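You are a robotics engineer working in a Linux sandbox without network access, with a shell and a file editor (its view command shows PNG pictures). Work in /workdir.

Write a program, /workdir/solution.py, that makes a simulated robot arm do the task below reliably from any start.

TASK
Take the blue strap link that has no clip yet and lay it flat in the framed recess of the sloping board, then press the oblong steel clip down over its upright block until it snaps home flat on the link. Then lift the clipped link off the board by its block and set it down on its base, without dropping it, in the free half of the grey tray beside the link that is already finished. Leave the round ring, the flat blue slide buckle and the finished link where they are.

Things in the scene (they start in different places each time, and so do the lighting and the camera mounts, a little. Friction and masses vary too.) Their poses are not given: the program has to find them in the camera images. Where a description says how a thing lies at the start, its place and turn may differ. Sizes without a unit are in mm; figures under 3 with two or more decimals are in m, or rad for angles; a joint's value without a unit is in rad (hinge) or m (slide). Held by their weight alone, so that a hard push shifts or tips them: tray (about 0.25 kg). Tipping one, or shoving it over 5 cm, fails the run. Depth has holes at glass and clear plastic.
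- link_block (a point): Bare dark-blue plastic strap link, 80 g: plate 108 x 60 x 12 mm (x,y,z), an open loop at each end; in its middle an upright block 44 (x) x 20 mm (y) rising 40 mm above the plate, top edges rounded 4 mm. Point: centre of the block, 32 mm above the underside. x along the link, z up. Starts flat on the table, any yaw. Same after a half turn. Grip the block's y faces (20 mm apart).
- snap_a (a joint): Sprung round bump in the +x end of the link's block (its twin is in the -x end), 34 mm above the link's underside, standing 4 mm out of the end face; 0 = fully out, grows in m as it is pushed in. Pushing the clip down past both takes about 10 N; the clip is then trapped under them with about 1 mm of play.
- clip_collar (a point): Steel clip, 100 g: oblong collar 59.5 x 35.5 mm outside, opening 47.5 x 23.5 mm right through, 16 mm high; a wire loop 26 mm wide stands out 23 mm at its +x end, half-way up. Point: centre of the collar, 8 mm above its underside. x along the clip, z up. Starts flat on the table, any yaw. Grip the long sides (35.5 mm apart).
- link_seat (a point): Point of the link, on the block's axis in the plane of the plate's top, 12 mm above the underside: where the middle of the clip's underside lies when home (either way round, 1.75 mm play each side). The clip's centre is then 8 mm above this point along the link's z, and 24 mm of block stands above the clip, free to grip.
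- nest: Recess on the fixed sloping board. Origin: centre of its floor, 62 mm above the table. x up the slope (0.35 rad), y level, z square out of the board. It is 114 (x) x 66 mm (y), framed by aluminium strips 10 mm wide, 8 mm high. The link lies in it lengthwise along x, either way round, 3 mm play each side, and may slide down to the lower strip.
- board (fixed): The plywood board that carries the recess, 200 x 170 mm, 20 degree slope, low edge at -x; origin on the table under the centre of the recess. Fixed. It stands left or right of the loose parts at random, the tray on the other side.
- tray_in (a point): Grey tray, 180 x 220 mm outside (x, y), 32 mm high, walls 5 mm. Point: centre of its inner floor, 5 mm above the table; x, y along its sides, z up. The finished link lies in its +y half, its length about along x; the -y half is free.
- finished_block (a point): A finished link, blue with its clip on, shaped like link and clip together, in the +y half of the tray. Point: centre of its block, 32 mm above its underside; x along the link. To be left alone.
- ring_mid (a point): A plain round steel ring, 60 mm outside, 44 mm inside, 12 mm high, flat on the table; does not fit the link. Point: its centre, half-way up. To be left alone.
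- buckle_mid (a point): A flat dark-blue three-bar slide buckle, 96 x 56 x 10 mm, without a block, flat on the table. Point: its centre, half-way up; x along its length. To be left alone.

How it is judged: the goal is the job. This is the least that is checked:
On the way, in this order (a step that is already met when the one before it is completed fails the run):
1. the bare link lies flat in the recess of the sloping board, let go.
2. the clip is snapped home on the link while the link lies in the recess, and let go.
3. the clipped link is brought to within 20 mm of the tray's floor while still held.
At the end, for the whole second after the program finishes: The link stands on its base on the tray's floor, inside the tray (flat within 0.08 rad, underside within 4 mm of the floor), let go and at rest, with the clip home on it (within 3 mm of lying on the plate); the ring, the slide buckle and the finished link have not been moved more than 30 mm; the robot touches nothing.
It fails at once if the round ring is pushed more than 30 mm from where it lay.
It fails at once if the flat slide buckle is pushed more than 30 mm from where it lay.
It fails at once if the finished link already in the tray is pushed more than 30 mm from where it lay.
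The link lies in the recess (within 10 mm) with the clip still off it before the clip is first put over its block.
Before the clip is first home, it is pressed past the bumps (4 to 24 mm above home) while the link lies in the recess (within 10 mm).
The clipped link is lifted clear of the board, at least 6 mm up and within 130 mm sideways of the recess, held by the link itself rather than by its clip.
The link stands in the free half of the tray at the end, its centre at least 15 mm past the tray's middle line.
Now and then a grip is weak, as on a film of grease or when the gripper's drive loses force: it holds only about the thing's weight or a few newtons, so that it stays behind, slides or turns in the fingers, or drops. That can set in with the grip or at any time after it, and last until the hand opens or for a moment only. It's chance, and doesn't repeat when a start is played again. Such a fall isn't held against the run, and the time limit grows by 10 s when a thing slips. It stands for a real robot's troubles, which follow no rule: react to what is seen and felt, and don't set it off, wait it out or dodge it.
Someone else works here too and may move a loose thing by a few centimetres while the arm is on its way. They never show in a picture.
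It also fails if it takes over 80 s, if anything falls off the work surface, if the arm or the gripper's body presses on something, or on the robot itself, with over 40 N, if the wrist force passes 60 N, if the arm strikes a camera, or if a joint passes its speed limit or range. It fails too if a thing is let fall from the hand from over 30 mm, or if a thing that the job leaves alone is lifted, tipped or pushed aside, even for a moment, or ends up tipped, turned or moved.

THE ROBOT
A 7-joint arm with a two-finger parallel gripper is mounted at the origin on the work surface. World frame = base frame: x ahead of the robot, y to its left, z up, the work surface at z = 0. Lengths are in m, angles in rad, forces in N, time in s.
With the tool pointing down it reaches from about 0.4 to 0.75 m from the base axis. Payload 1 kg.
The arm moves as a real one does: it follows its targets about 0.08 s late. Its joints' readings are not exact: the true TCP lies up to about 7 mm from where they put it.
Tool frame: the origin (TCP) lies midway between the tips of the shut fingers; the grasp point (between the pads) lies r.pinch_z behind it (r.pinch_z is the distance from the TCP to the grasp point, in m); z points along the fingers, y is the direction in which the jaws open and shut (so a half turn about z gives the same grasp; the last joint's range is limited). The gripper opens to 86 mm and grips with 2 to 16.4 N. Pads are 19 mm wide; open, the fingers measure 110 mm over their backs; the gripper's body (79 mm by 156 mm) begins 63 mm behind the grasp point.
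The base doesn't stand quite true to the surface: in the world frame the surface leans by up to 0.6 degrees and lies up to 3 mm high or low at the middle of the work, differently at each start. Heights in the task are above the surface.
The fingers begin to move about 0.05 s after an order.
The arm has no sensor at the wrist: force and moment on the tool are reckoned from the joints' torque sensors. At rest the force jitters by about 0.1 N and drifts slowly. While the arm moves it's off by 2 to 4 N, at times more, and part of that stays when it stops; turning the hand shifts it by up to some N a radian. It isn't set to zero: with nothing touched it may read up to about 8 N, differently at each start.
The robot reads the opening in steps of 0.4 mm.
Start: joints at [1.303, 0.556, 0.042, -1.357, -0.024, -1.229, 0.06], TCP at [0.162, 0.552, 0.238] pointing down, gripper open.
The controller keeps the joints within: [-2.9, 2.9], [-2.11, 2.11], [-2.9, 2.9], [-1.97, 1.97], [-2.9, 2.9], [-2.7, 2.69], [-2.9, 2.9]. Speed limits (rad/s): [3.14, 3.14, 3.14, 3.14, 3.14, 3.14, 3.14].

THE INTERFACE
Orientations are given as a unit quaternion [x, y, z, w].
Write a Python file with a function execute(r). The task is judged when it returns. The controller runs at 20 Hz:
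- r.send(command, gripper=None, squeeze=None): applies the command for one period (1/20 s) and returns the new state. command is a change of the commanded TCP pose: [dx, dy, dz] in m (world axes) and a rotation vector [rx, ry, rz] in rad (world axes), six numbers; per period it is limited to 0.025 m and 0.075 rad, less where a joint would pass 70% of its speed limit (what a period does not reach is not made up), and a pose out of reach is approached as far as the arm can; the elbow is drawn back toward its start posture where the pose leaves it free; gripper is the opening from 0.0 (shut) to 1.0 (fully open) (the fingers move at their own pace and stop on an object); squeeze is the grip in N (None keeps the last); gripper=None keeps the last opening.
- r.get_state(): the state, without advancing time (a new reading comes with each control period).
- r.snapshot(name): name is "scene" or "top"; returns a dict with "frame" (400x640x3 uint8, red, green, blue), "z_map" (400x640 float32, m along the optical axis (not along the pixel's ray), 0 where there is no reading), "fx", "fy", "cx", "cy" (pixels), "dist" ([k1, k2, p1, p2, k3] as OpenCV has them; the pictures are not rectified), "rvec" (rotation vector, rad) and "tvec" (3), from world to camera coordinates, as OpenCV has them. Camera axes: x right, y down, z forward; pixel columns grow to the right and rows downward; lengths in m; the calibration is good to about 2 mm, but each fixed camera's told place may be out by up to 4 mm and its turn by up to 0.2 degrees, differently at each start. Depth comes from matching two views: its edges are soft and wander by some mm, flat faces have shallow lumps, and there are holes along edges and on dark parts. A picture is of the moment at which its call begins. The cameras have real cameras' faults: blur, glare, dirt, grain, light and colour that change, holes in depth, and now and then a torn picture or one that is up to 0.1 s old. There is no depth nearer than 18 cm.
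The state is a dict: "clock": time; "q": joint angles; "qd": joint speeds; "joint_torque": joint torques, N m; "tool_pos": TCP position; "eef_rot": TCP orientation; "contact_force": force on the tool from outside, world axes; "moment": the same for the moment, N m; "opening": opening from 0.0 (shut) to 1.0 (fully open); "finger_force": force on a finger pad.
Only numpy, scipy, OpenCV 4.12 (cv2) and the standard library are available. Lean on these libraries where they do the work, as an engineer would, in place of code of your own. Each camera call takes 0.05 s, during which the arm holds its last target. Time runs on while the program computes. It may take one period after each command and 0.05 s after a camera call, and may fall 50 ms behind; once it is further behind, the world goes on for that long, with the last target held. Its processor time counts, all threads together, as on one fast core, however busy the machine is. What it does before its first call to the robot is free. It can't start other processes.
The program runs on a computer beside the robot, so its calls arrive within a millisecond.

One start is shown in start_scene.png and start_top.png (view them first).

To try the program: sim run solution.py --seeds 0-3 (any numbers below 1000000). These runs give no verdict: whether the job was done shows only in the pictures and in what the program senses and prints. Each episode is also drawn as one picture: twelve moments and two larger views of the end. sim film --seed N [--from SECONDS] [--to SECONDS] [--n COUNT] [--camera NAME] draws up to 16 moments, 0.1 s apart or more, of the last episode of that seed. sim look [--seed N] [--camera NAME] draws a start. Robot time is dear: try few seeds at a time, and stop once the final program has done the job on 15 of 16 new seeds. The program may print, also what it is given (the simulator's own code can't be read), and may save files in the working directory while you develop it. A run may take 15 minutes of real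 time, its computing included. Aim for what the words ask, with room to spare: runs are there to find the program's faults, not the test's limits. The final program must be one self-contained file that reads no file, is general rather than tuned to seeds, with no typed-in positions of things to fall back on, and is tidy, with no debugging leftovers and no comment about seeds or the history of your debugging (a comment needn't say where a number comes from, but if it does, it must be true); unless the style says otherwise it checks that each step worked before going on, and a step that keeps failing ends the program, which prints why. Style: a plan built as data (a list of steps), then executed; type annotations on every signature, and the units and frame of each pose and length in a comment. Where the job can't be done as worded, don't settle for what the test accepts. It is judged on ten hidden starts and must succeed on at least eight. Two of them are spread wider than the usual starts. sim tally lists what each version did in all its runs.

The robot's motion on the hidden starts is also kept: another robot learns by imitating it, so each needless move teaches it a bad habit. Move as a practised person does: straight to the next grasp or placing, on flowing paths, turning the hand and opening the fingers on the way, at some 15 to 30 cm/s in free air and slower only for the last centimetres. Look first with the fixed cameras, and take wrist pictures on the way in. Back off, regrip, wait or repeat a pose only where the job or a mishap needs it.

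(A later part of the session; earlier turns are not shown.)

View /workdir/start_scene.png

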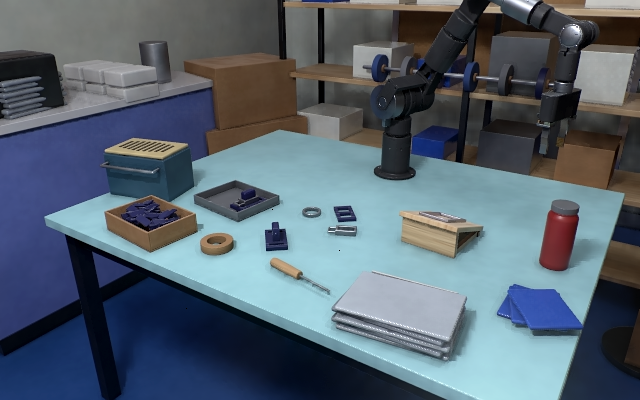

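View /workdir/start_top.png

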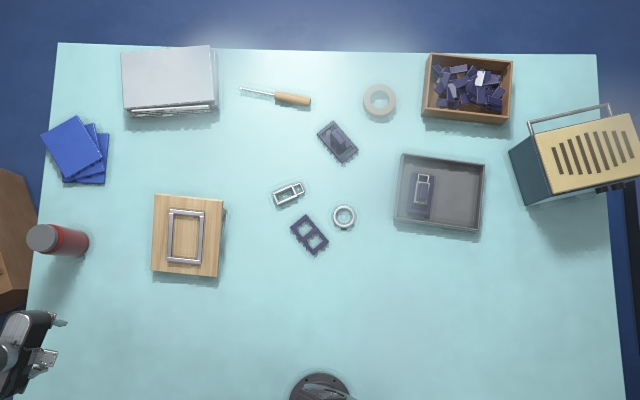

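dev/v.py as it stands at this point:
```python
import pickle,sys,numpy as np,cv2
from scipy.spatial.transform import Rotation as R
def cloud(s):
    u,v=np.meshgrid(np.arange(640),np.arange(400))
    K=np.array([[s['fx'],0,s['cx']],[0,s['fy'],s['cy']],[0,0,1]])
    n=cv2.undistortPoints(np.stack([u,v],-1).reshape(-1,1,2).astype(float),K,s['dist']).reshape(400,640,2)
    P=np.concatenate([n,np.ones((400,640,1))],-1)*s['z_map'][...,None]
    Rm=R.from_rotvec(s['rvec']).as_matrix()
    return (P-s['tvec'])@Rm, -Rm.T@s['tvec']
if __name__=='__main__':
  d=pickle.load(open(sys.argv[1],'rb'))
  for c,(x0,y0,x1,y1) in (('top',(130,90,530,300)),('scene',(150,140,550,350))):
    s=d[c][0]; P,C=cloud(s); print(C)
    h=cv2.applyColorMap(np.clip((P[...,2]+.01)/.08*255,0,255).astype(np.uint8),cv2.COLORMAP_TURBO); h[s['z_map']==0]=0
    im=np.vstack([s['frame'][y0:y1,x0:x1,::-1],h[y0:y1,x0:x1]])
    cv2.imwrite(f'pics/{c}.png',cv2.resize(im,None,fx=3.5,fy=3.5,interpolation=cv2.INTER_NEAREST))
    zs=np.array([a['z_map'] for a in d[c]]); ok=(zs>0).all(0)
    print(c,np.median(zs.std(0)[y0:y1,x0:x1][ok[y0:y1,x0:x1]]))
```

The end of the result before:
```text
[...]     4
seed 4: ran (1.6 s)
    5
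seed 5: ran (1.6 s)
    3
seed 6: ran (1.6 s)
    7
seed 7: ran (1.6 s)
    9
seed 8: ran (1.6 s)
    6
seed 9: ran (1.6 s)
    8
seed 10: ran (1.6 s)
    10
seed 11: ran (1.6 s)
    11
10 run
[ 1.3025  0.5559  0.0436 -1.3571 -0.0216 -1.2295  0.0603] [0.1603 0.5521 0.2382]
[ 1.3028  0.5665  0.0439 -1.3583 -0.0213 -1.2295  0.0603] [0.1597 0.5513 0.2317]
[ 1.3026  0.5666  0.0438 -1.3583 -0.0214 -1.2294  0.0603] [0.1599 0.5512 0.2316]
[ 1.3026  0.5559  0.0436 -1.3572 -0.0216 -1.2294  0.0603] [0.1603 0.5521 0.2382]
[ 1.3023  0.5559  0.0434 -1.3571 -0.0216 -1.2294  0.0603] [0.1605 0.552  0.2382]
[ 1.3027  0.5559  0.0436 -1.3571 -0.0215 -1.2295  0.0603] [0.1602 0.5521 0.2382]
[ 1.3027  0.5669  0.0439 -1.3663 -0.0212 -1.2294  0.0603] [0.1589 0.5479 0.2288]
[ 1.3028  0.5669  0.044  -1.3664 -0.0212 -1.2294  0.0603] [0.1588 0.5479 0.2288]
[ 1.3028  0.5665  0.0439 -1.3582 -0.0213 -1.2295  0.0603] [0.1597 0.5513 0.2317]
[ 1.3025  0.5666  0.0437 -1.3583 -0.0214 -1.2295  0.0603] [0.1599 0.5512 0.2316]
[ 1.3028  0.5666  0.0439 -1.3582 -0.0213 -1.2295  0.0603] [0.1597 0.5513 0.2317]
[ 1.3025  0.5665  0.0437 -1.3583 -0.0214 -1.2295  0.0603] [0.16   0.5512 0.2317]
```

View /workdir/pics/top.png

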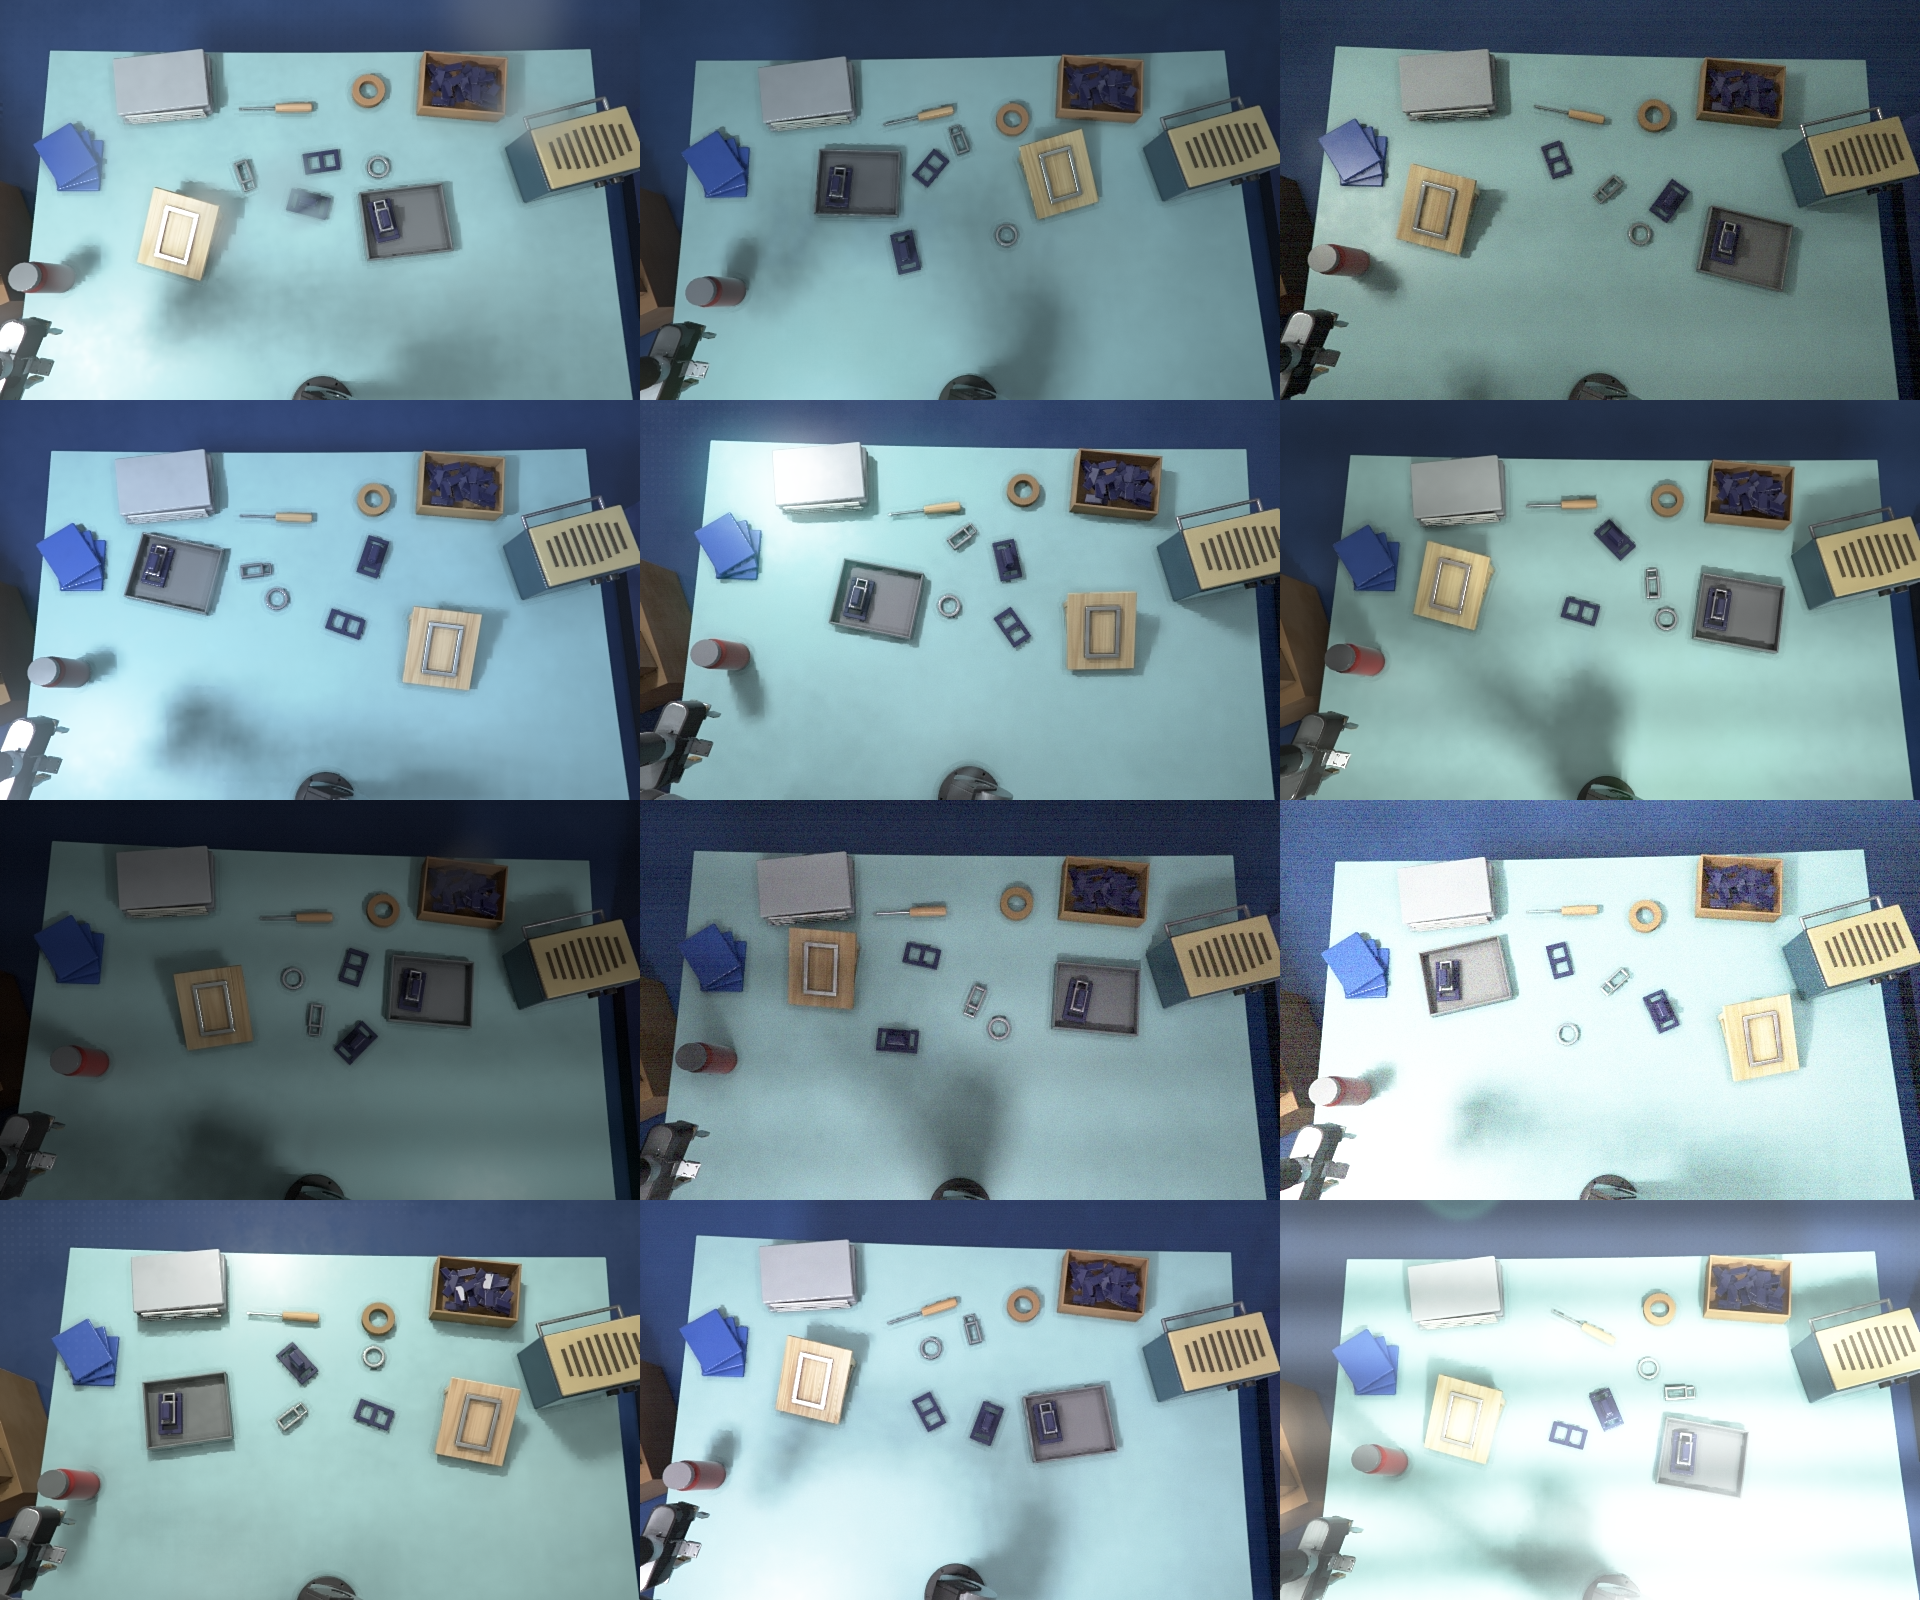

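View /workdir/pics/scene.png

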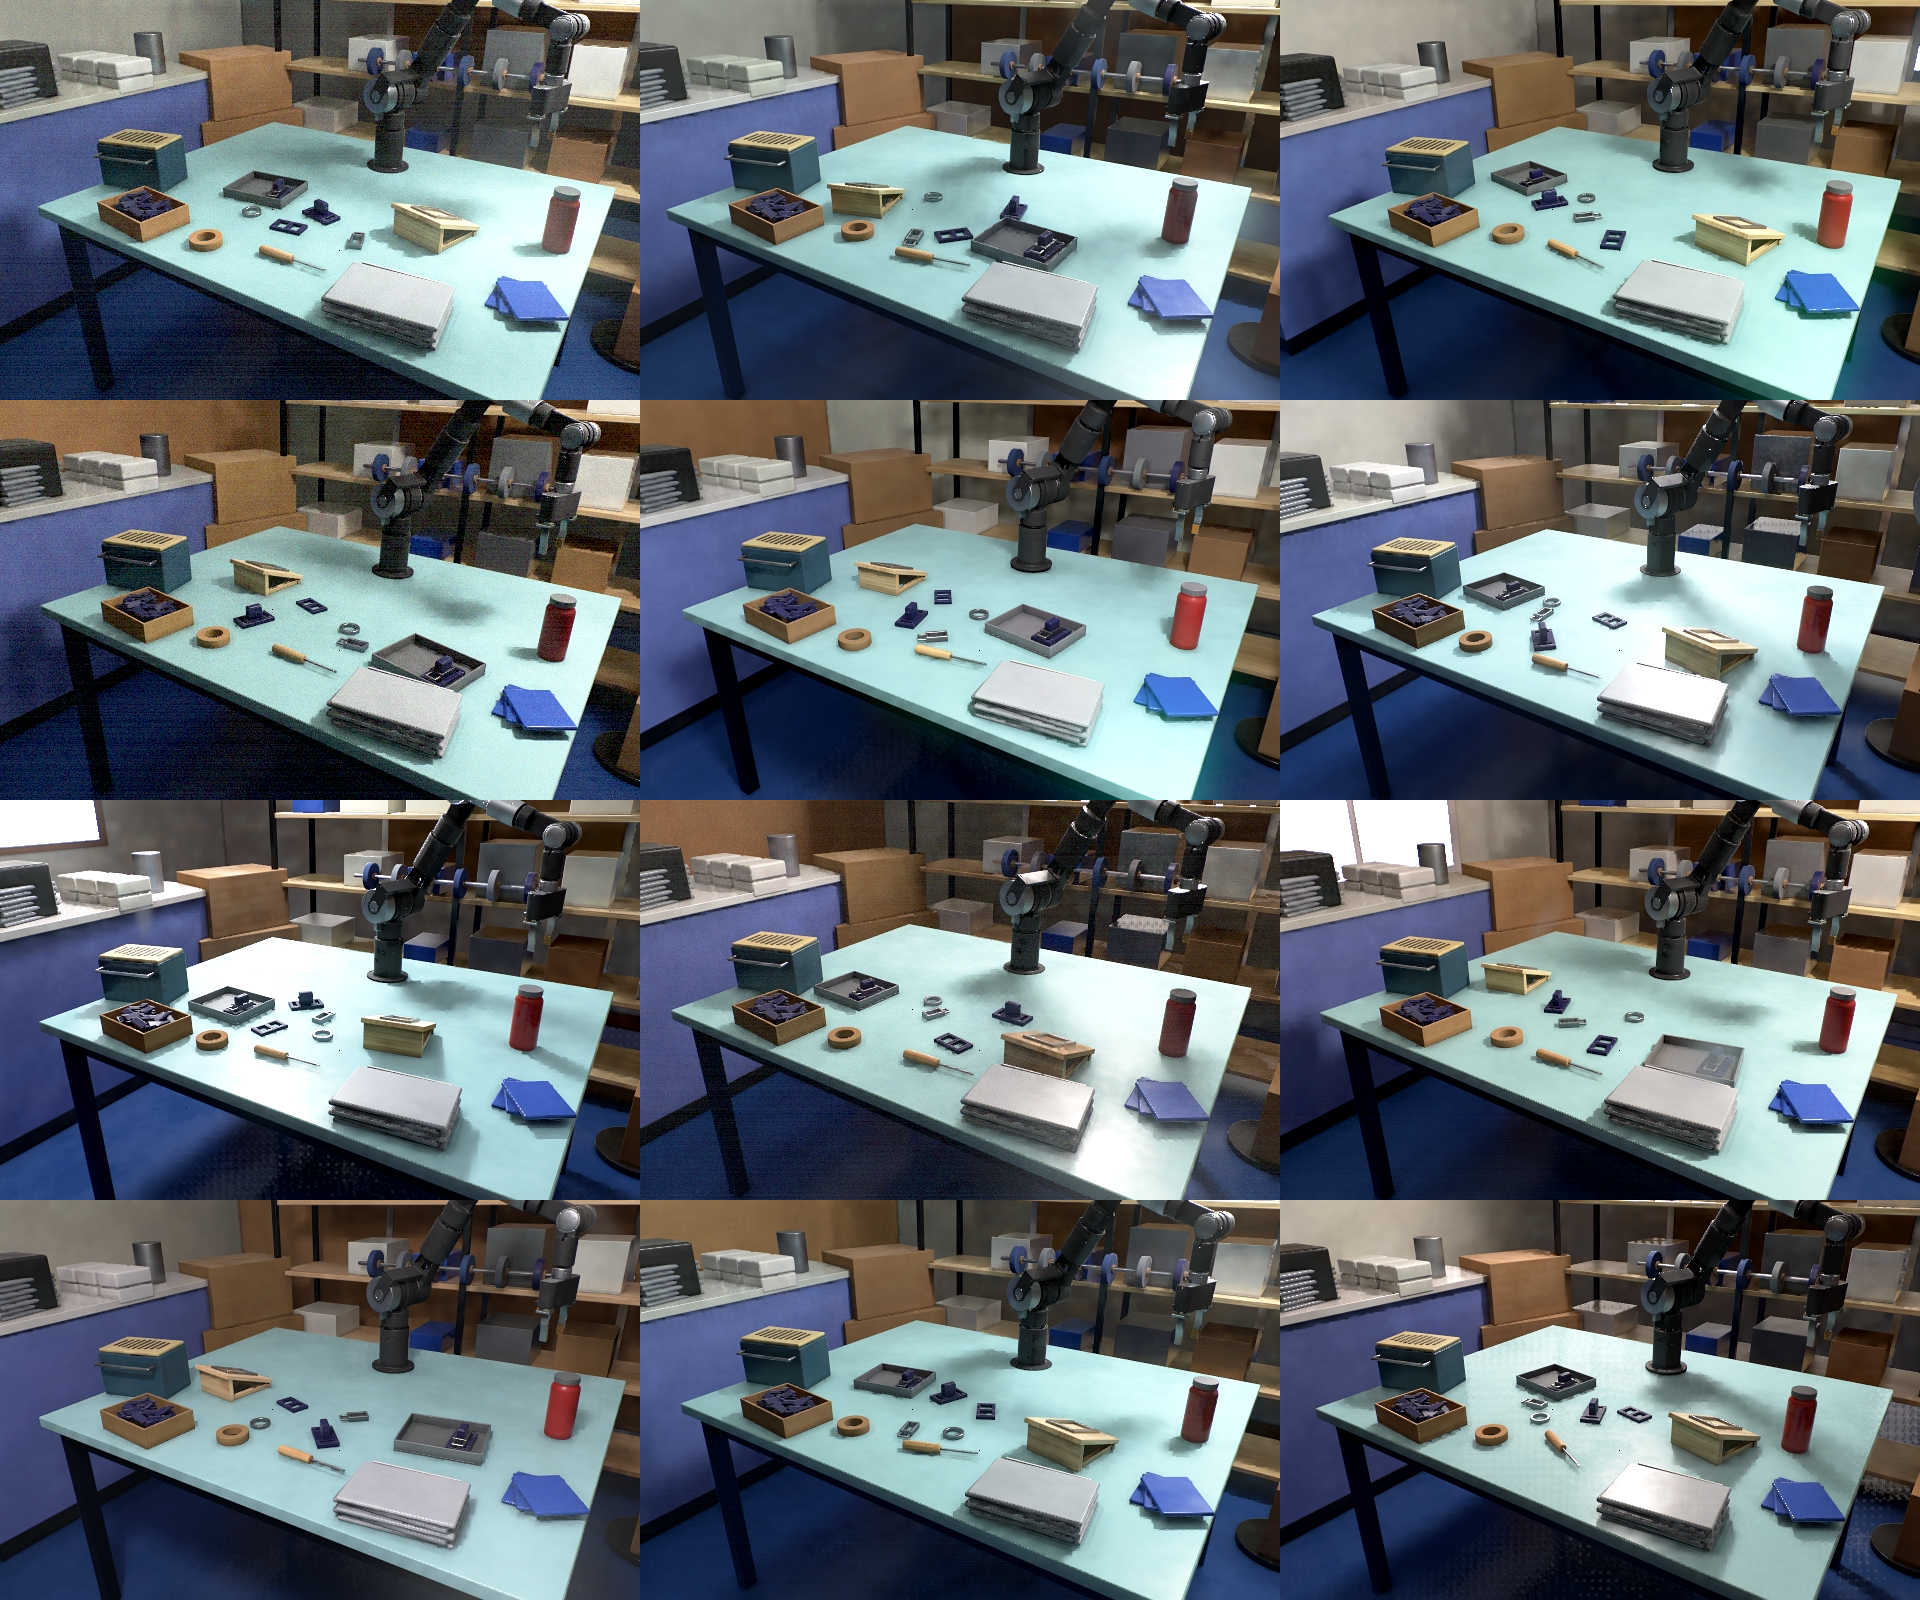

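```bash
cd /workdir; cat > dev/hm.py <<'E'
import pickle,sys,numpy as np,cv2
from v import cloud
from scipy.spatial.transform import Rotation as R
def plane(P,ok):
    m=ok&(P[...,0]>.25)&(P[...,0]<.85)&(abs(P[...,1])<.5)
    p=P[m][::5]; A=np.c_[p[:,:2],np.ones(len(p))]; c=np.zeros(3)
    for t in(.02,.01,.006,.006):
        k=abs(A@c-p[:,2])<t; c=np.linalg.lstsq(A[k],p[k,2],rcond=None)[0]
    return c
ims=[];ims2=[]
for i in range(12):
    d=pickle.load(open('data/c%02d.pkl'%i,'rb'))
    o=[]
    for cam in('top','scene'):
        s=dict(d[cam][0]); zs=np.array([a['z_map'] for a in d[cam]]); n=(zs>0).sum(0); s['z_map']=zs.sum(0)/np.maximum(n,1)
        P,C=cloud(s); c=plane(P,n>0); o+=[np.round(np.degrees(c[:2]),2),round(1000*(c@[.55,0,1]),1)]
        if cam=='top':
            H=P[...,2]-P[...,0]*c[0]-P[...,1]*c[1]-c[2]
            h=cv2.applyColorMap(np.clip((H+.01)/.06*255,0,255).astype(np.uint8),cv2.COLORMAP_TURBO); h[n==0]=0
            ims.append(cv2.resize(h[90:300,130:530],None,fx=1.6,fy=1.6))
    print(i,o)
cv2.imwrite('pics/top.png',np.vstack([np.hstack(ims[i:i+3]) for i in range(0,12,3)]))
ims=[]
for i,(x,y) in enumerate([(245,175),(320,140),(328,188),(256,170),(320,138),(372,183),(315,218),(334,200),(335,180),(292,215),(334,130),(400,192)]):
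    d=pickle.load(open('data/c%02d.pkl'%i,'rb'))
    ims.append(cv2.resize(d['top'][0]['frame'][y-25:y+25,x-25:x+25,::-1],None,fx=8,fy=8,interpolation=cv2.INTER_CUBIC))
cv2.imwrite('pics/scene.png',np.vstack([np.hstack(ims[i:i+4]) for i in range(0,12,4)]))
E
python3 dev/hm.py
```

View /workdir/pics/top.png

View /workdir/pics/scene.png

```text
0 [array([-0.01,  0.35]), np.float64(2.2), array([-0.32,  0.46]), np.float64(9.0)]
1 [array([-0.49,  0.15]), np.float64(-0.8), array([-0.5 ,  0.08]), np.float64(-4.0)]
2 [array([0.14, 0.29]), np.float64(4.1), array([0.01, 0.53]), np.float64(-2.5)]
3 [array([-0.01,  0.55]), np.float64(-0.9), array([-0.07,  0.36]), np.float64(4.5)]
4 [array([0.54, 0.06]), np.float64(-1.2), array([0.57, 0.13]), np.float64(-4.0)]
5 [array([-0.35, -0.08]), np.float64(0.7), array([-0.61, -0.22]), np.float64(9.8)]
6 [array([-0.15, -0.14]), np.float64(3.9), array([ 0.08, -0.28]), np.float64(-0.2)]
7 [array([-0.36, -0.03]), np.float64(4.2), array([-0.36,  0.09]), np.float64(2.1)]
8 [array([-0.26, -0.18]), np.float64(1.1), array([-0.21,  0.09]), np.float64(-5.9)]
9 [array([0.4 , 0.48]), np.float64(4.0), array([0.02, 0.51]), np.float64(6.4)]
10 [array([-0.41,  0.31]), np.float64(-2.7), array([-0.35,  0.33]), np.float64(-0.7)]
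11 [array([ 0.07, -0.3 ]), np.float64(-2.2), array([ 0.03, -0.26]), np.float64(-2.0)]
```

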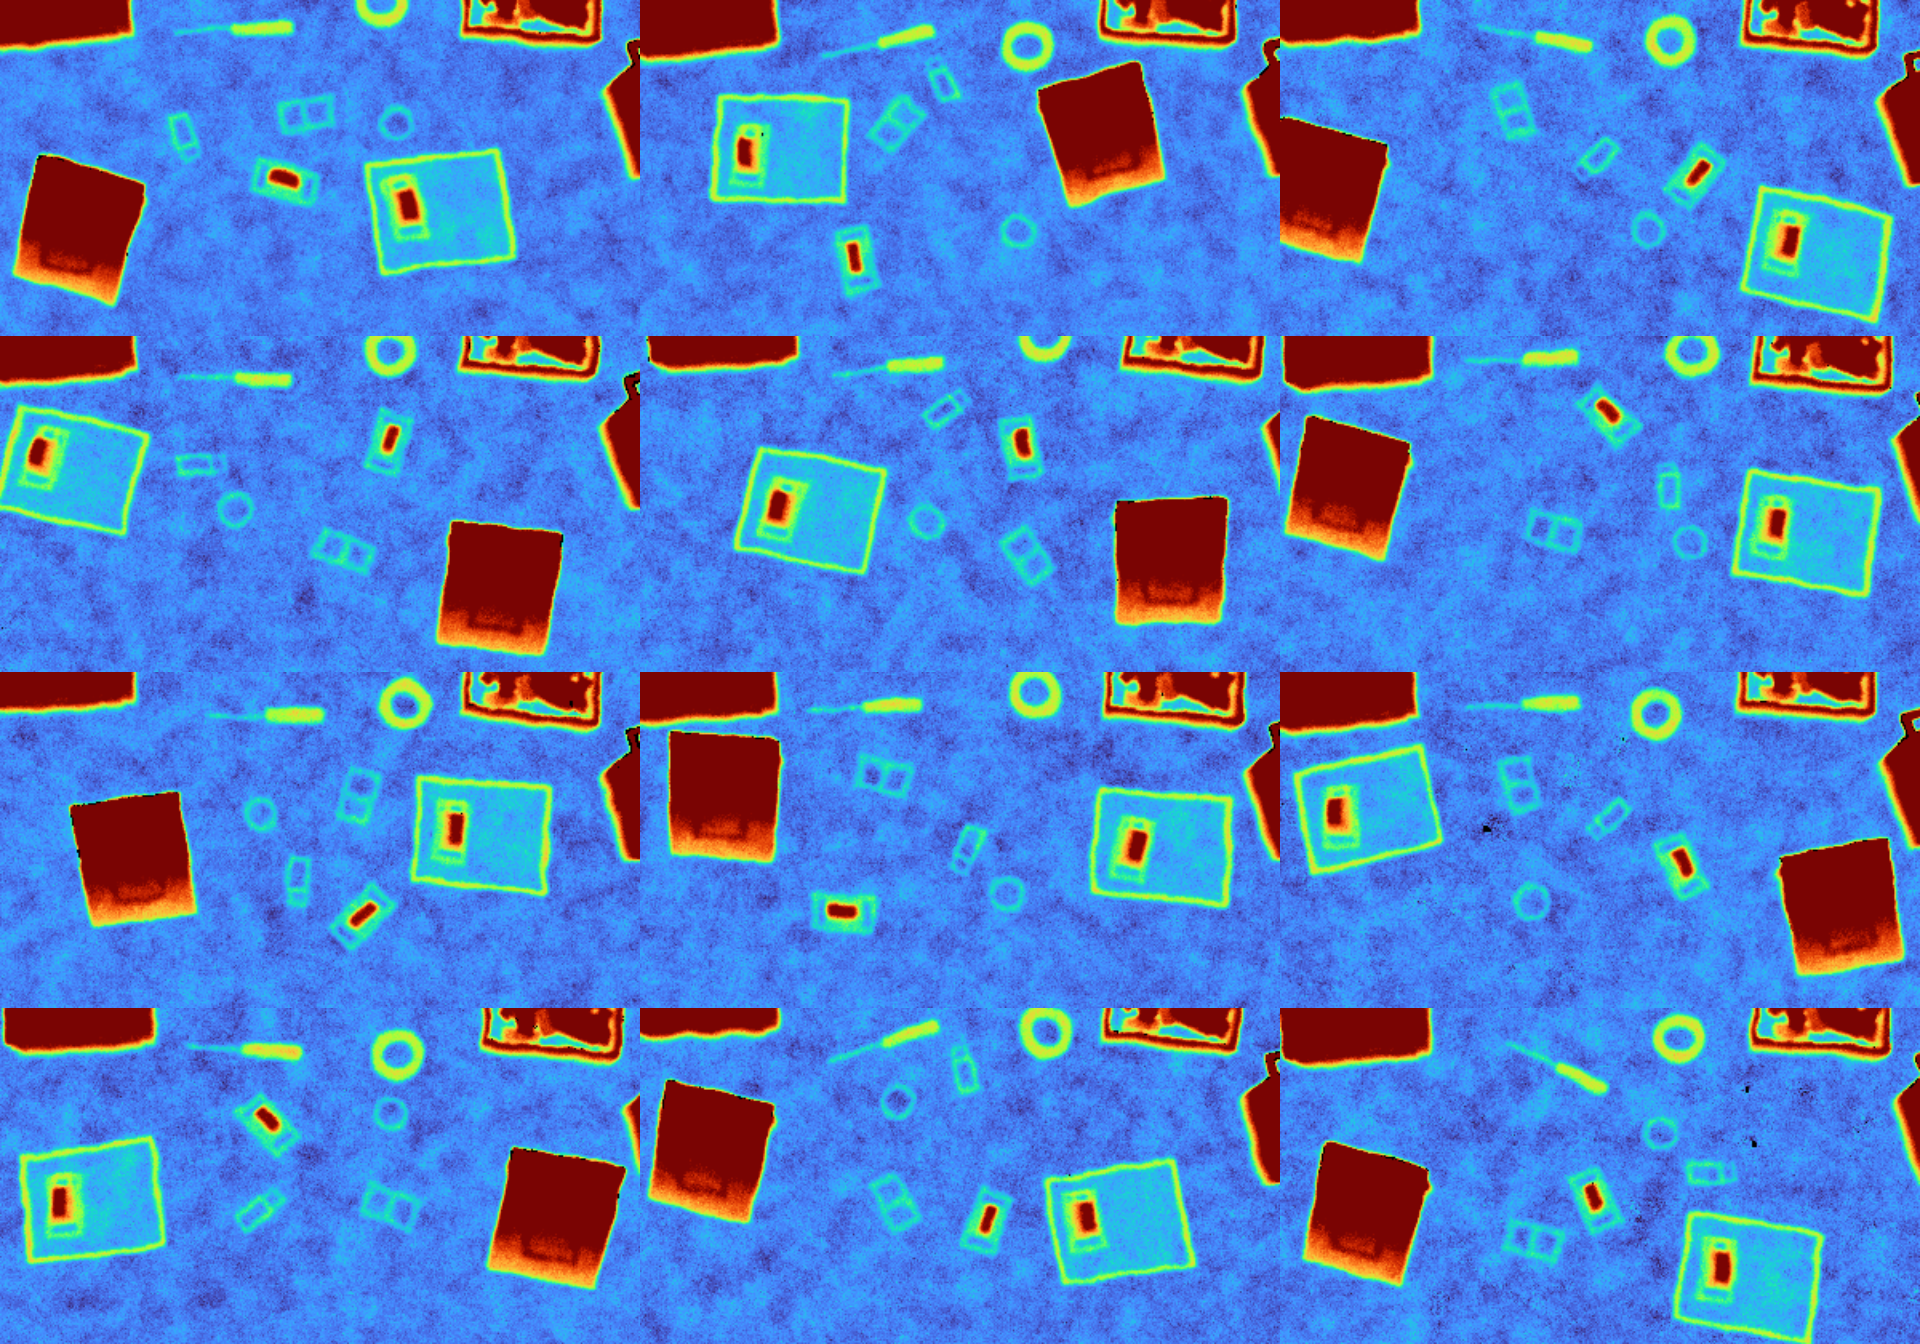

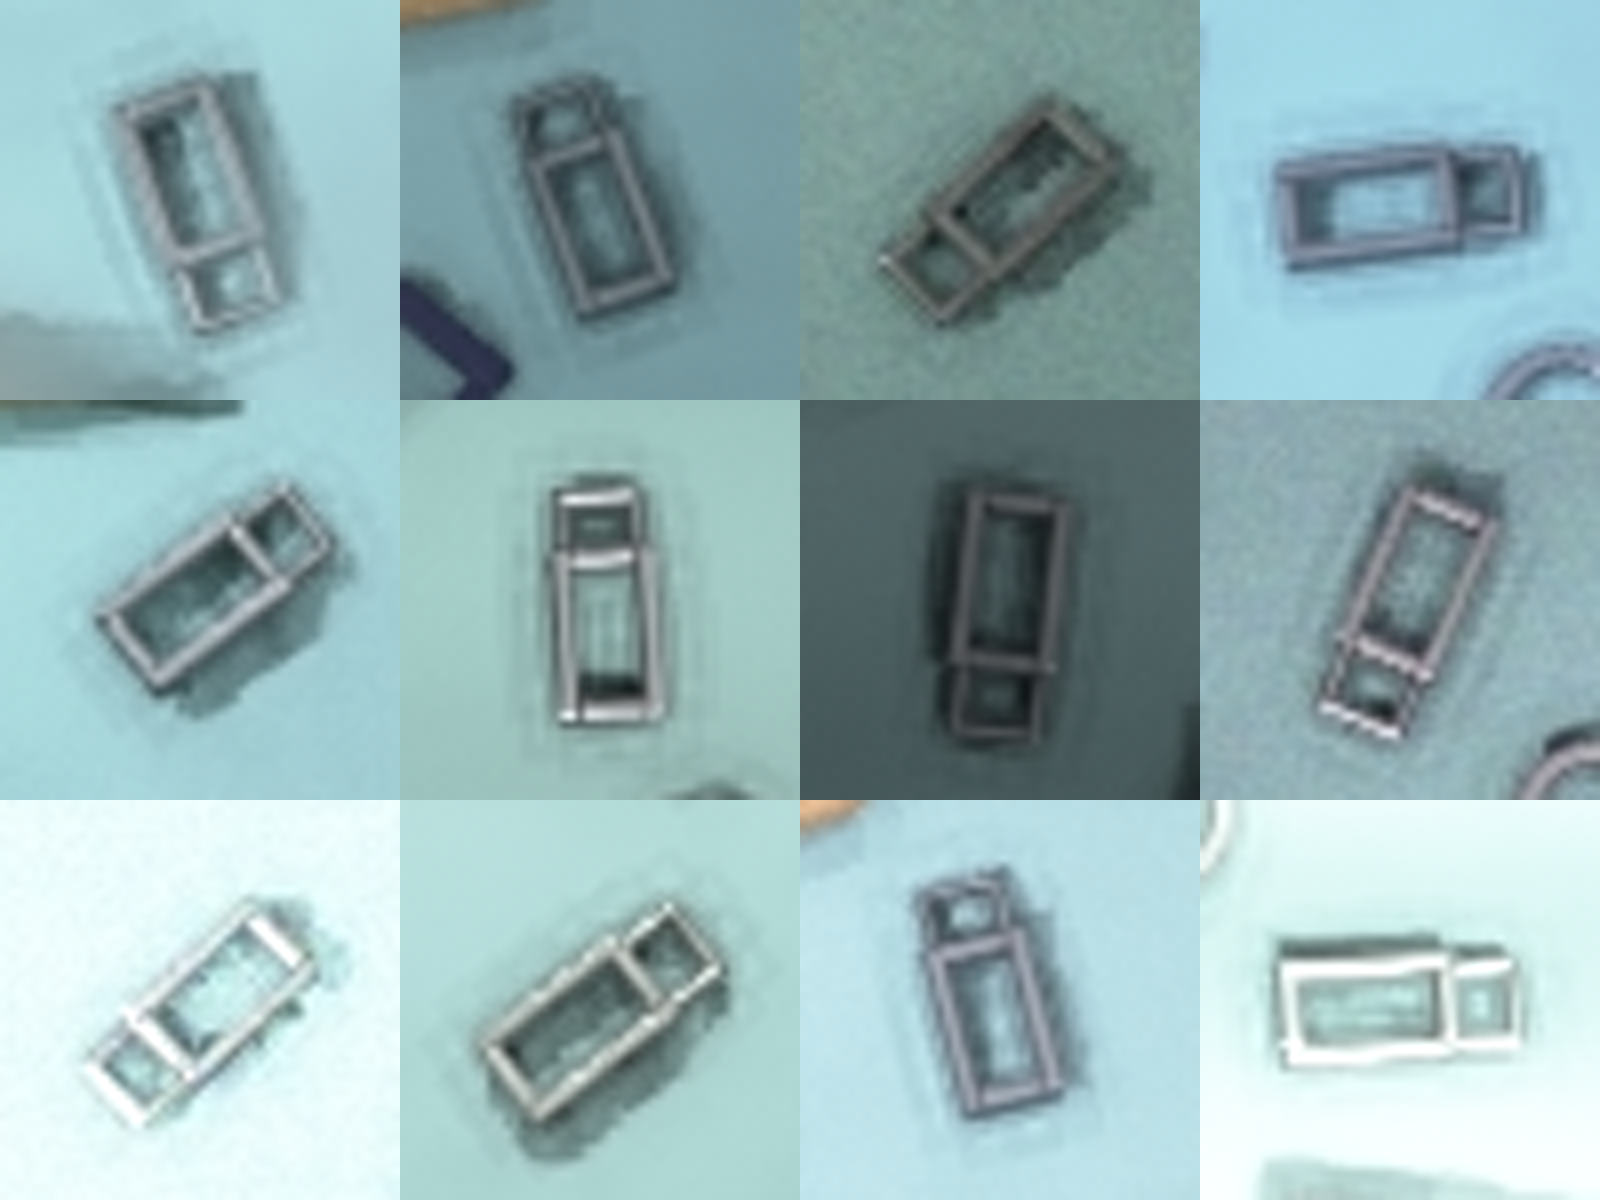

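```bash
cd /workdir; cat > dev/coarse.py <<'E'
import numpy as np,cv2,time,pickle
from v import cloud
from scipy import optimize, ndimage
G=.004; X0,X1,Y0,Y1=.2,.9,-.6,.6
def plane(P,ok):
    m=ok&(P[...,0]>.25)&(P[...,0]<.85)&(abs(P[...,1])<.5)
    p=P[m][::5]; A=np.c_[p[:,:2],np.ones(len(p))]; c=np.zeros(3)
    for t in(.02,.01,.006,.006):
        k=abs(A@c-p[:,2])<t; c=np.linalg.lstsq(A[k],p[k,2],rcond=None)[0]
    return c
def rect(x,y,a,b,cx=0): return (abs(x-cx)<a/2)&(abs(y)<b/2)
def link(x,y): return np.where(rect(x,y,44,20),52,12*(rect(x,y,108,60)&~rect(abs(x),y,12,42,40))),rect(x,y,124,76)
def clip(x,y): return np.where(rect(x,y,59.5,35.5),16*~rect(x,y,47.5,23.5),10*(rect(x,y,23,28,41)&~rect(x,y,19,20,39))),rect(x,y,102,56,11)
def tray(x,y): return np.where(rect(x,y,170,210),5,32*rect(x,y,180,220)),rect(x,y,200,240)&~rect(x,y,150,190)
def board(x,y): return (62+x*np.tan(.35))*rect(x,y,188,170),rect(x,y,210,190)
def hmap(shots):
    s=dict(shots[0]); zs=np.array([a['z_map'] for a in shots]); n=(zs>0).sum(0); s['z_map']=zs.sum(0)/np.maximum(n,1)
    P,C=cloud(s); c=plane(P,n>0); p=P[n>0]; h=p[:,2]-p[:,:2]@c[:2]-c[2]
    nx,ny=round((X1-X0)/G),round((Y1-Y0)/G)
    i=np.round((p[:,0]-X0)/G).astype(int); j=np.round((p[:,1]-Y0)/G).astype(int); k=(i>=0)&(i<nx)&(j>=0)&(j<ny)
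    S=np.bincount(i[k]*ny+j[k],h[k],nx*ny).reshape(nx,ny); N=np.bincount(i[k]*ny+j[k],None,nx*ny).reshape(nx,ny)*1.
    H=cv2.GaussianBlur(S,(0,0),.5)/np.maximum(cv2.GaussianBlur(N,(0,0),.5),1e-6)
    return (H*1000).astype(np.float32),c
def find(H,f,rad,angs):
    n=int(rad/4); g=np.arange(-n*4-1.5,n*4+2,1.); x,y=np.meshgrid(g,g,indexing='ij'); best=[]
    for a in angs:
        t,m=f(x*np.cos(a)+y*np.sin(a),-x*np.sin(a)+y*np.cos(a))
        t=cv2.resize(cv2.GaussianBlur(t.astype(np.float32),(0,0),3),(2*n+1,)*2,interpolation=cv2.INTER_AREA); m=m[2::4,2::4].astype(np.float32)
        e=(cv2.matchTemplate(H*H,m,cv2.TM_CCORR)-2*cv2.matchTemplate(H,m*t,cv2.TM_CCORR))/(m*t*t).sum()+1
        i,j=np.unravel_index(e.argmin(),e.shape); best.append((e[i,j],X0+(i+n)*G,Y0+(j+n)*G,a))
    b=min(best)
    g=np.arange(-rad,rad+1,1.); x,y=np.meshgrid(g,g,indexing='ij'); t,m=f(x,y); t=cv2.GaussianBlur(t.astype(np.float32),(0,0),3)
    m=m[::3,::3]; x=x[::3,::3][m]/1000;y=y[::3,::3][m]/1000;t=t[::3,::3][m]
    def res(p):
        c,s=np.cos(p[2]),np.sin(p[2])
        return ndimage.map_coordinates(H,[(p[0]+c*x-s*y-X0)/G,(p[1]+s*x+c*y-Y0)/G],order=1,output=float)-t
    o=optimize.least_squares(res,b[1:],x_scale=[.001,.001,.02],diff_step=None,loss='soft_l1',f_scale=4)
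    return o.x,b[0]
def all_(shots):
    H,c=hmap(shots); r={}
    r['link']=find(H,link,74,np.arange(0,np.pi,np.pi/18)); r['clip']=find(H,clip,70,np.arange(0,2*np.pi,np.pi/18))
    r['tray']=find(H,tray,160,np.arange(-.6,.6,.08)); r['board']=find(H,board,144,np.arange(-.6,.6,.08))
    return r,c
if __name__=='__main__':
    for i in range(12):
        d=pickle.load(open('data/c%02d.pkl'%i,'rb')); t=time.time(); r,c=all_(d['top'])
        print(i,*[f"{k} {np.round(v[0],3)} {v[1]:.2f}" for k,v in r.items()],round(time.time()-t,2))
E
python3 dev/coarse.py
```

```text
0 link [0.518 0.037 1.288] 0.06 clip [0.605 0.209 3.467] 0.21 tray [ 0.468 -0.217  0.114] 0.19 board [ 0.436  0.366 -0.29 ] 0.04 0.66
1 link [0.388 0.166 0.176] 0.04 clip [0.687 0.012 0.414] 0.18 tray [ 0.577  0.292 -0.042] 0.16 board [ 0.58  -0.25   0.263] 0.05 0.58
2 link [ 0.532 -0.186  2.478] 0.04 clip [ 0.564 -0.022  5.51 ] 0.24 tray [ 0.405 -0.384 -0.207] 0.21 board [ 0.487  0.43  -0.235] 0.04 0.48
3 link [ 0.638 -0.139  2.823] 0.03 clip [0.602 0.191 4.74 ] 0.20 tray [ 0.594  0.395 -0.232] 0.25 board [ 0.38  -0.303 -0.156] 0.04 0.45
4 link [ 0.623 -0.096  0.199] 0.05 clip [0.683 0.04  5.406] 0.15 tray [ 0.506  0.257 -0.173] 0.20 board [ 0.427 -0.336  0.035] 0.04 0.55
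5 link [ 0.704 -0.012  0.765] 0.04 clip [ 0.572 -0.118  3.145] 0.25 tray [ 0.502 -0.344 -0.167] 0.27 board [ 0.559  0.424 -0.25 ] 0.05 0.62
6 link [ 0.412 -0.102  2.373] 0.05 clip [0.478 0.004 3.119] 0.23 tray [ 0.554 -0.301 -0.07 ] 0.28 board [0.488 0.271 0.186] 0.03 0.48
7 link [0.421 0.169 1.484] 0.07 clip [ 0.54  -0.039  2.723] 0.29 tray [ 0.538 -0.355 -0.085] 0.28 board [ 0.603  0.368 -0.059] 0.05 0.49
8 link [ 0.5   -0.152  0.389] 0.05 clip [ 0.591 -0.04   2.286] 0.19 tray [0.612 0.377 0.212] 0.19 board [ 0.418 -0.403  0.16 ] 0.04 0.45
9 link [0.629 0.094 0.768] 0.05 clip [0.474 0.112 5.4  ] 0.32 tray [0.488 0.379 0.163] 0.29 board [ 0.471 -0.372 -0.194] 0.05 0.51
10 link [ 0.445 -0.07   2.822] 0.03 clip [ 0.699 -0.029  3.359] 0.32 tray [ 0.449 -0.291  0.181] 0.19 board [ 0.539  0.392 -0.21 ] 0.05 0.59
11 link [0.498 0.011 0.387] 0.04 clip [ 0.541 -0.18   4.699] 0.22 tray [ 0.367 -0.243 -0.176] 0.18 board [ 0.469  0.389 -0.278] 0.04 0.58
```

```bash
cd /workdir; (cat dev/v.py | sed '/^if __name__/,$d'; cat dev/coarse.py | sed '/^if __name__/,$d;/^from v import/d'; cat <<'E'
class A:
    def __init__(s,r):
        s.r=r; s.s=r.get_state(); s.p=s.s['tool_pos'].copy(); s.R=R.from_quat(s.s['eef_rot']); s.log=[]; s.shots=[]; s.tag=''
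    def step(s,p,Rr,g=None,q=None):
        s.s=s.r.send(np.r_[p-s.p,(Rr*s.R.inv()).as_rotvec()],g,q); s.p=p.copy(); s.R=Rr; s.log.append(dict(s.s,cp=p.copy(),cq=Rr.as_quat(),tag=s.tag))
    def go(s,p,Rr=None,v=.25,g=None,stop=None):
        Rr=s.R if Rr is None else Rr; p0,R0=s.p,s.R; w=(Rr*R0.inv()).as_rotvec(); n=int(max(np.linalg.norm(p-p0)/v*1.5,np.linalg.norm(w)/.8,.2)*20)
        for i in range(1,n+1):
            u=i/n; u=u*u*(3-2*u); s.step(p0+u*(p-p0),R.from_rotvec(u*w)*R0,g)
    def lin(s,d,L,v,F):
        f0=s.s['contact_force']
        for i in range(int(L/v*20)):
            s.step(s.p+d*v/20,s.R)
            if -(s.s['contact_force']-f0)@d>F: break
    def wait(s,n,g=None,q=None):
        for i in range(n): s.step(s.p,s.R,g,q)
    def snap(s,name):
        s.shots.append(dict(name=name,state=s.r.get_state(),top=s.r.snapshot('top'),scene=s.r.snapshot('scene')))
def down(y): return R.from_euler('z',y)*R.from_euler('x',np.pi)
def execute(r):
    a=A(r); a.snap('start'); o,c=all_([a.shots[0]['top'],r.snapshot('top')]); print(o,c)
    Z=np.array([0,0,1.])
    def P(v,h): return np.array([v[0],v[1],c@[v[0],v[1],1]+h])
    def wrap(y,ref): return ref+(y-ref+np.pi/2)%np.pi-np.pi/2
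    try:
        l=o['link'][0]; b=o['board'][0]; k=o['clip'][0]
        N=R.from_euler('z',b[2])*R.from_euler('y',-.35); n=N.apply(Z); RN=N*R.from_euler('x',np.pi); pn=P(b,.062)
        a.tag='to'; a.go(P(l,.12),down(wrap(l[2],0))); a.wait(6); a.snap('above link')
        a.tag='desc'; a.go(P(l,.027),v=.15); a.wait(4); a.snap('at link'); a.tag='close'; a.wait(20,0,16.4); a.snap('closed')
        a.tag='lift'; a.go(P(l,.14)); a.wait(4); a.snap('lifted')
        a.tag='carry'; a.go(pn+n*.065,RN); a.wait(10); a.snap('above nest')
        a.tag='ins'; a.lin(-n,.05,.025,8); a.wait(8); a.snap('in nest')
        a.tag='open'; a.wait(14,.7); a.snap('open'); a.go(a.p+n*.07)
        a.tag='to'; a.go(P(k,.09),down(wrap(k[2],0)),g=.8); a.wait(4); a.snap('above clip')
        a.tag='desc'; a.go(P(k,.02),v=.15); a.wait(4); a.tag='touch'; a.lin(-Z,.035,.025,6); a.wait(5); a.go(a.p+Z*.004); a.tag='close'; a.wait(16,0); a.snap('clip closed')
        a.tag='lift'; a.go(P(k,.15)); a.go(pn+n*.075,RN); a.wait(8); a.snap('above block')
        a.tag='press'; a.lin(-n,.075,.025,20); a.wait(8); a.snap('pressed')
    finally:
        pickle.dump(dict(log=a.log,shots=a.shots,o=o,c=c),open('/workdir/data/x_%d.pkl'%(o['link'][0][0]*1000),'wb'))
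E
) > dev/x1.py; sim run dev/x1.py --seeds 2-2; ls data pics
```

```text
seed 2: ran (31.39 s, 0.09 s of it while the program computed)
  peaks (forces smoothed over 0.04 s; joint_speed as a share of its limit): {'wrist_N': 24.34, 'joint_speed': 0.2}; upsets: ['link was moved 19 mm at 4.0 s']
  printed:
    {'link': (array([ 0.53164979, -0.18626546,  2.47754773]), np.float32(0.036152363)), 'clip': (array([ 0.5638482 , -0.02218256,  5.50150276]), np.float32(0.2689612)), 'tray': (array([ 0.40458446, -0.3836815 , -0.21045517]), np.float32(0.21333045)), 'board': (array([ 0.48769183,  0.43010226, -0.23254057]), np.float32(0.04633248))} [0.00217424 0.00495857 0.0028868 ]
seed 2 drawn, picture: /workdir/pics/film_13_2.png
1 run
data:
c00.pkl
c01.pkl
c02.pkl
c03.pkl
c04.pkl
c05.pkl
c06.pkl
c07.pkl
c08.pkl
c09.pkl
c10.pkl
c11.pkl
x_531.pkl

pics:
film_13_2.png
look_1.png
look_2.png
scene.png
top.png
```

View /workdir/pics/film_13_2.png

```bash
cd /workdir; cat > dev/shots.py <<'E'
import pickle,sys,numpy as np,cv2
from scipy.spatial.transform import Rotation as R
d=pickle.load(open(sys.argv[1],'rb'))
for cam in('top','scene'):
    ims=[]
    for s in d['shots'][1:]:
        c=s[cam]; K=np.array([[c['fx'],0,c['cx']],[0,c['fy'],c['cy']],[0,0,1]])
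        u=cv2.projectPoints(s['state']['tool_pos'][None],c['rvec'],c['tvec'],K,c['dist'])[0].ravel()
        k=4; o=np.array([60,60 if cam=='top' else 85])
        M=np.c_[np.eye(2)*k,(o-u)*k]; im=cv2.warpAffine(c['frame'][...,::-1],M,(120*k,120*k),flags=cv2.INTER_CUBIC)
        cv2.circle(im,tuple(int(a) for a in o*k),3,(0,0,255),-1); cv2.putText(im,s['name'],(5,20),0,.7,(0,255,255),2); ims.append(im)
    while len(ims)%4: ims.append(ims[0]*0)
    cv2.imwrite(f'pics/{cam}.png',np.vstack([np.hstack(ims[i:i+4]) for i in range(0,len(ims),4)]))
np.set_printoptions(precision=1,suppress=True,linewidth=200)
for l in d['log'][::3]:
    print('%.2f'%l['clock'],l['tag'],l['cp']*1000,(l['tool_pos']-l['cp'])*1000,(R.from_quat(l['eef_rot'])*R.from_quat(l['cq']).inv()).as_rotvec()*1000,'F',l['contact_force'],'M',l['moment']*10,'%.1f %.1f'%(l['opening']*86,l['finger_force']))
E
python3 dev/shots.py data/x_531.pkl
```

View /workdir/pics/top.png

View /workdir/pics/scene.png

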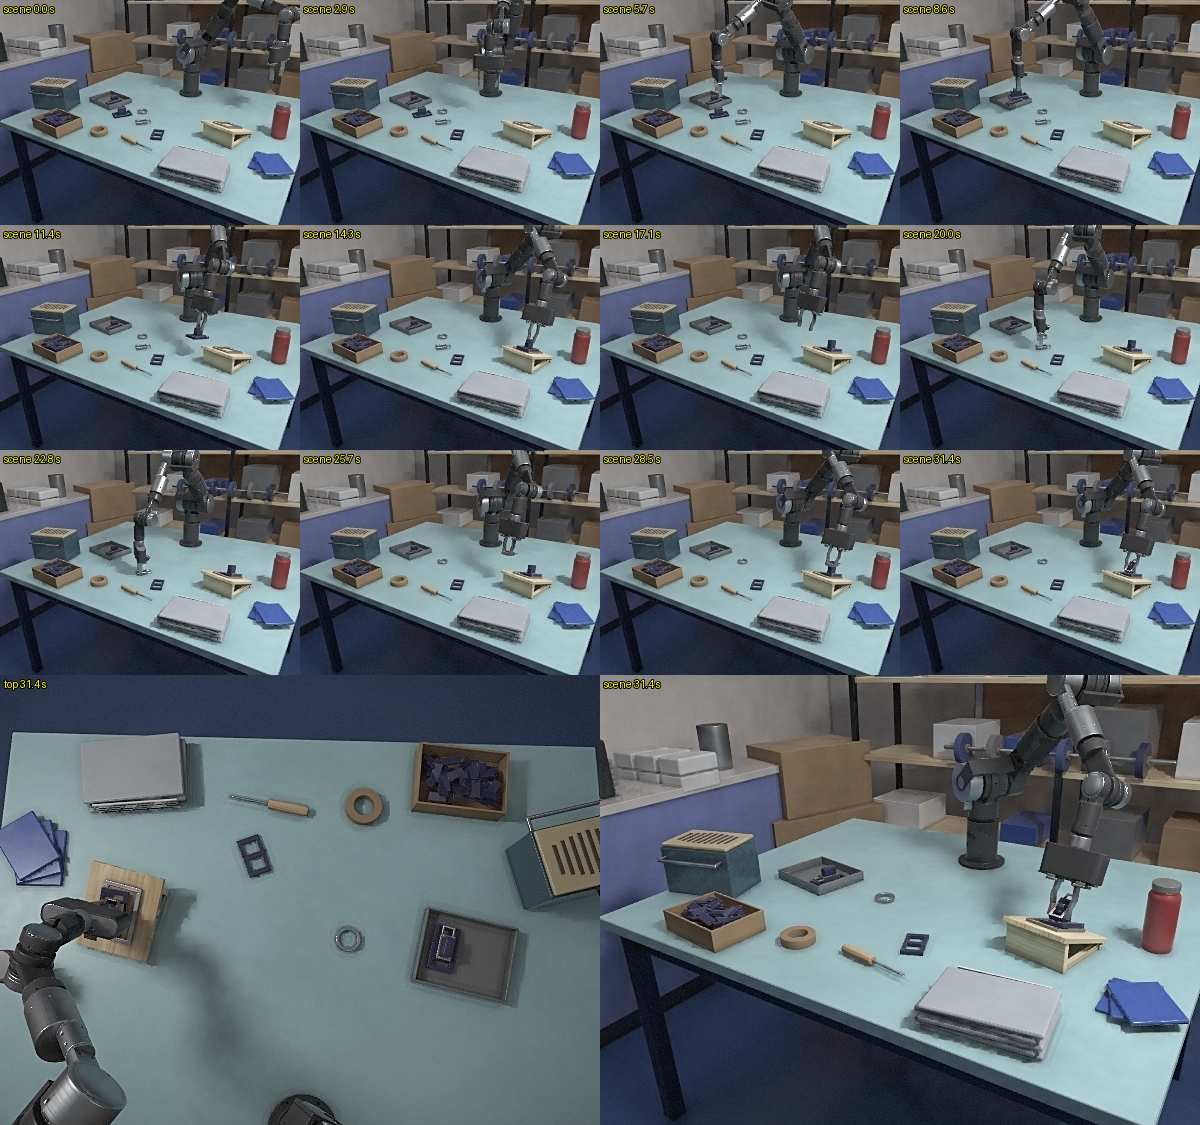

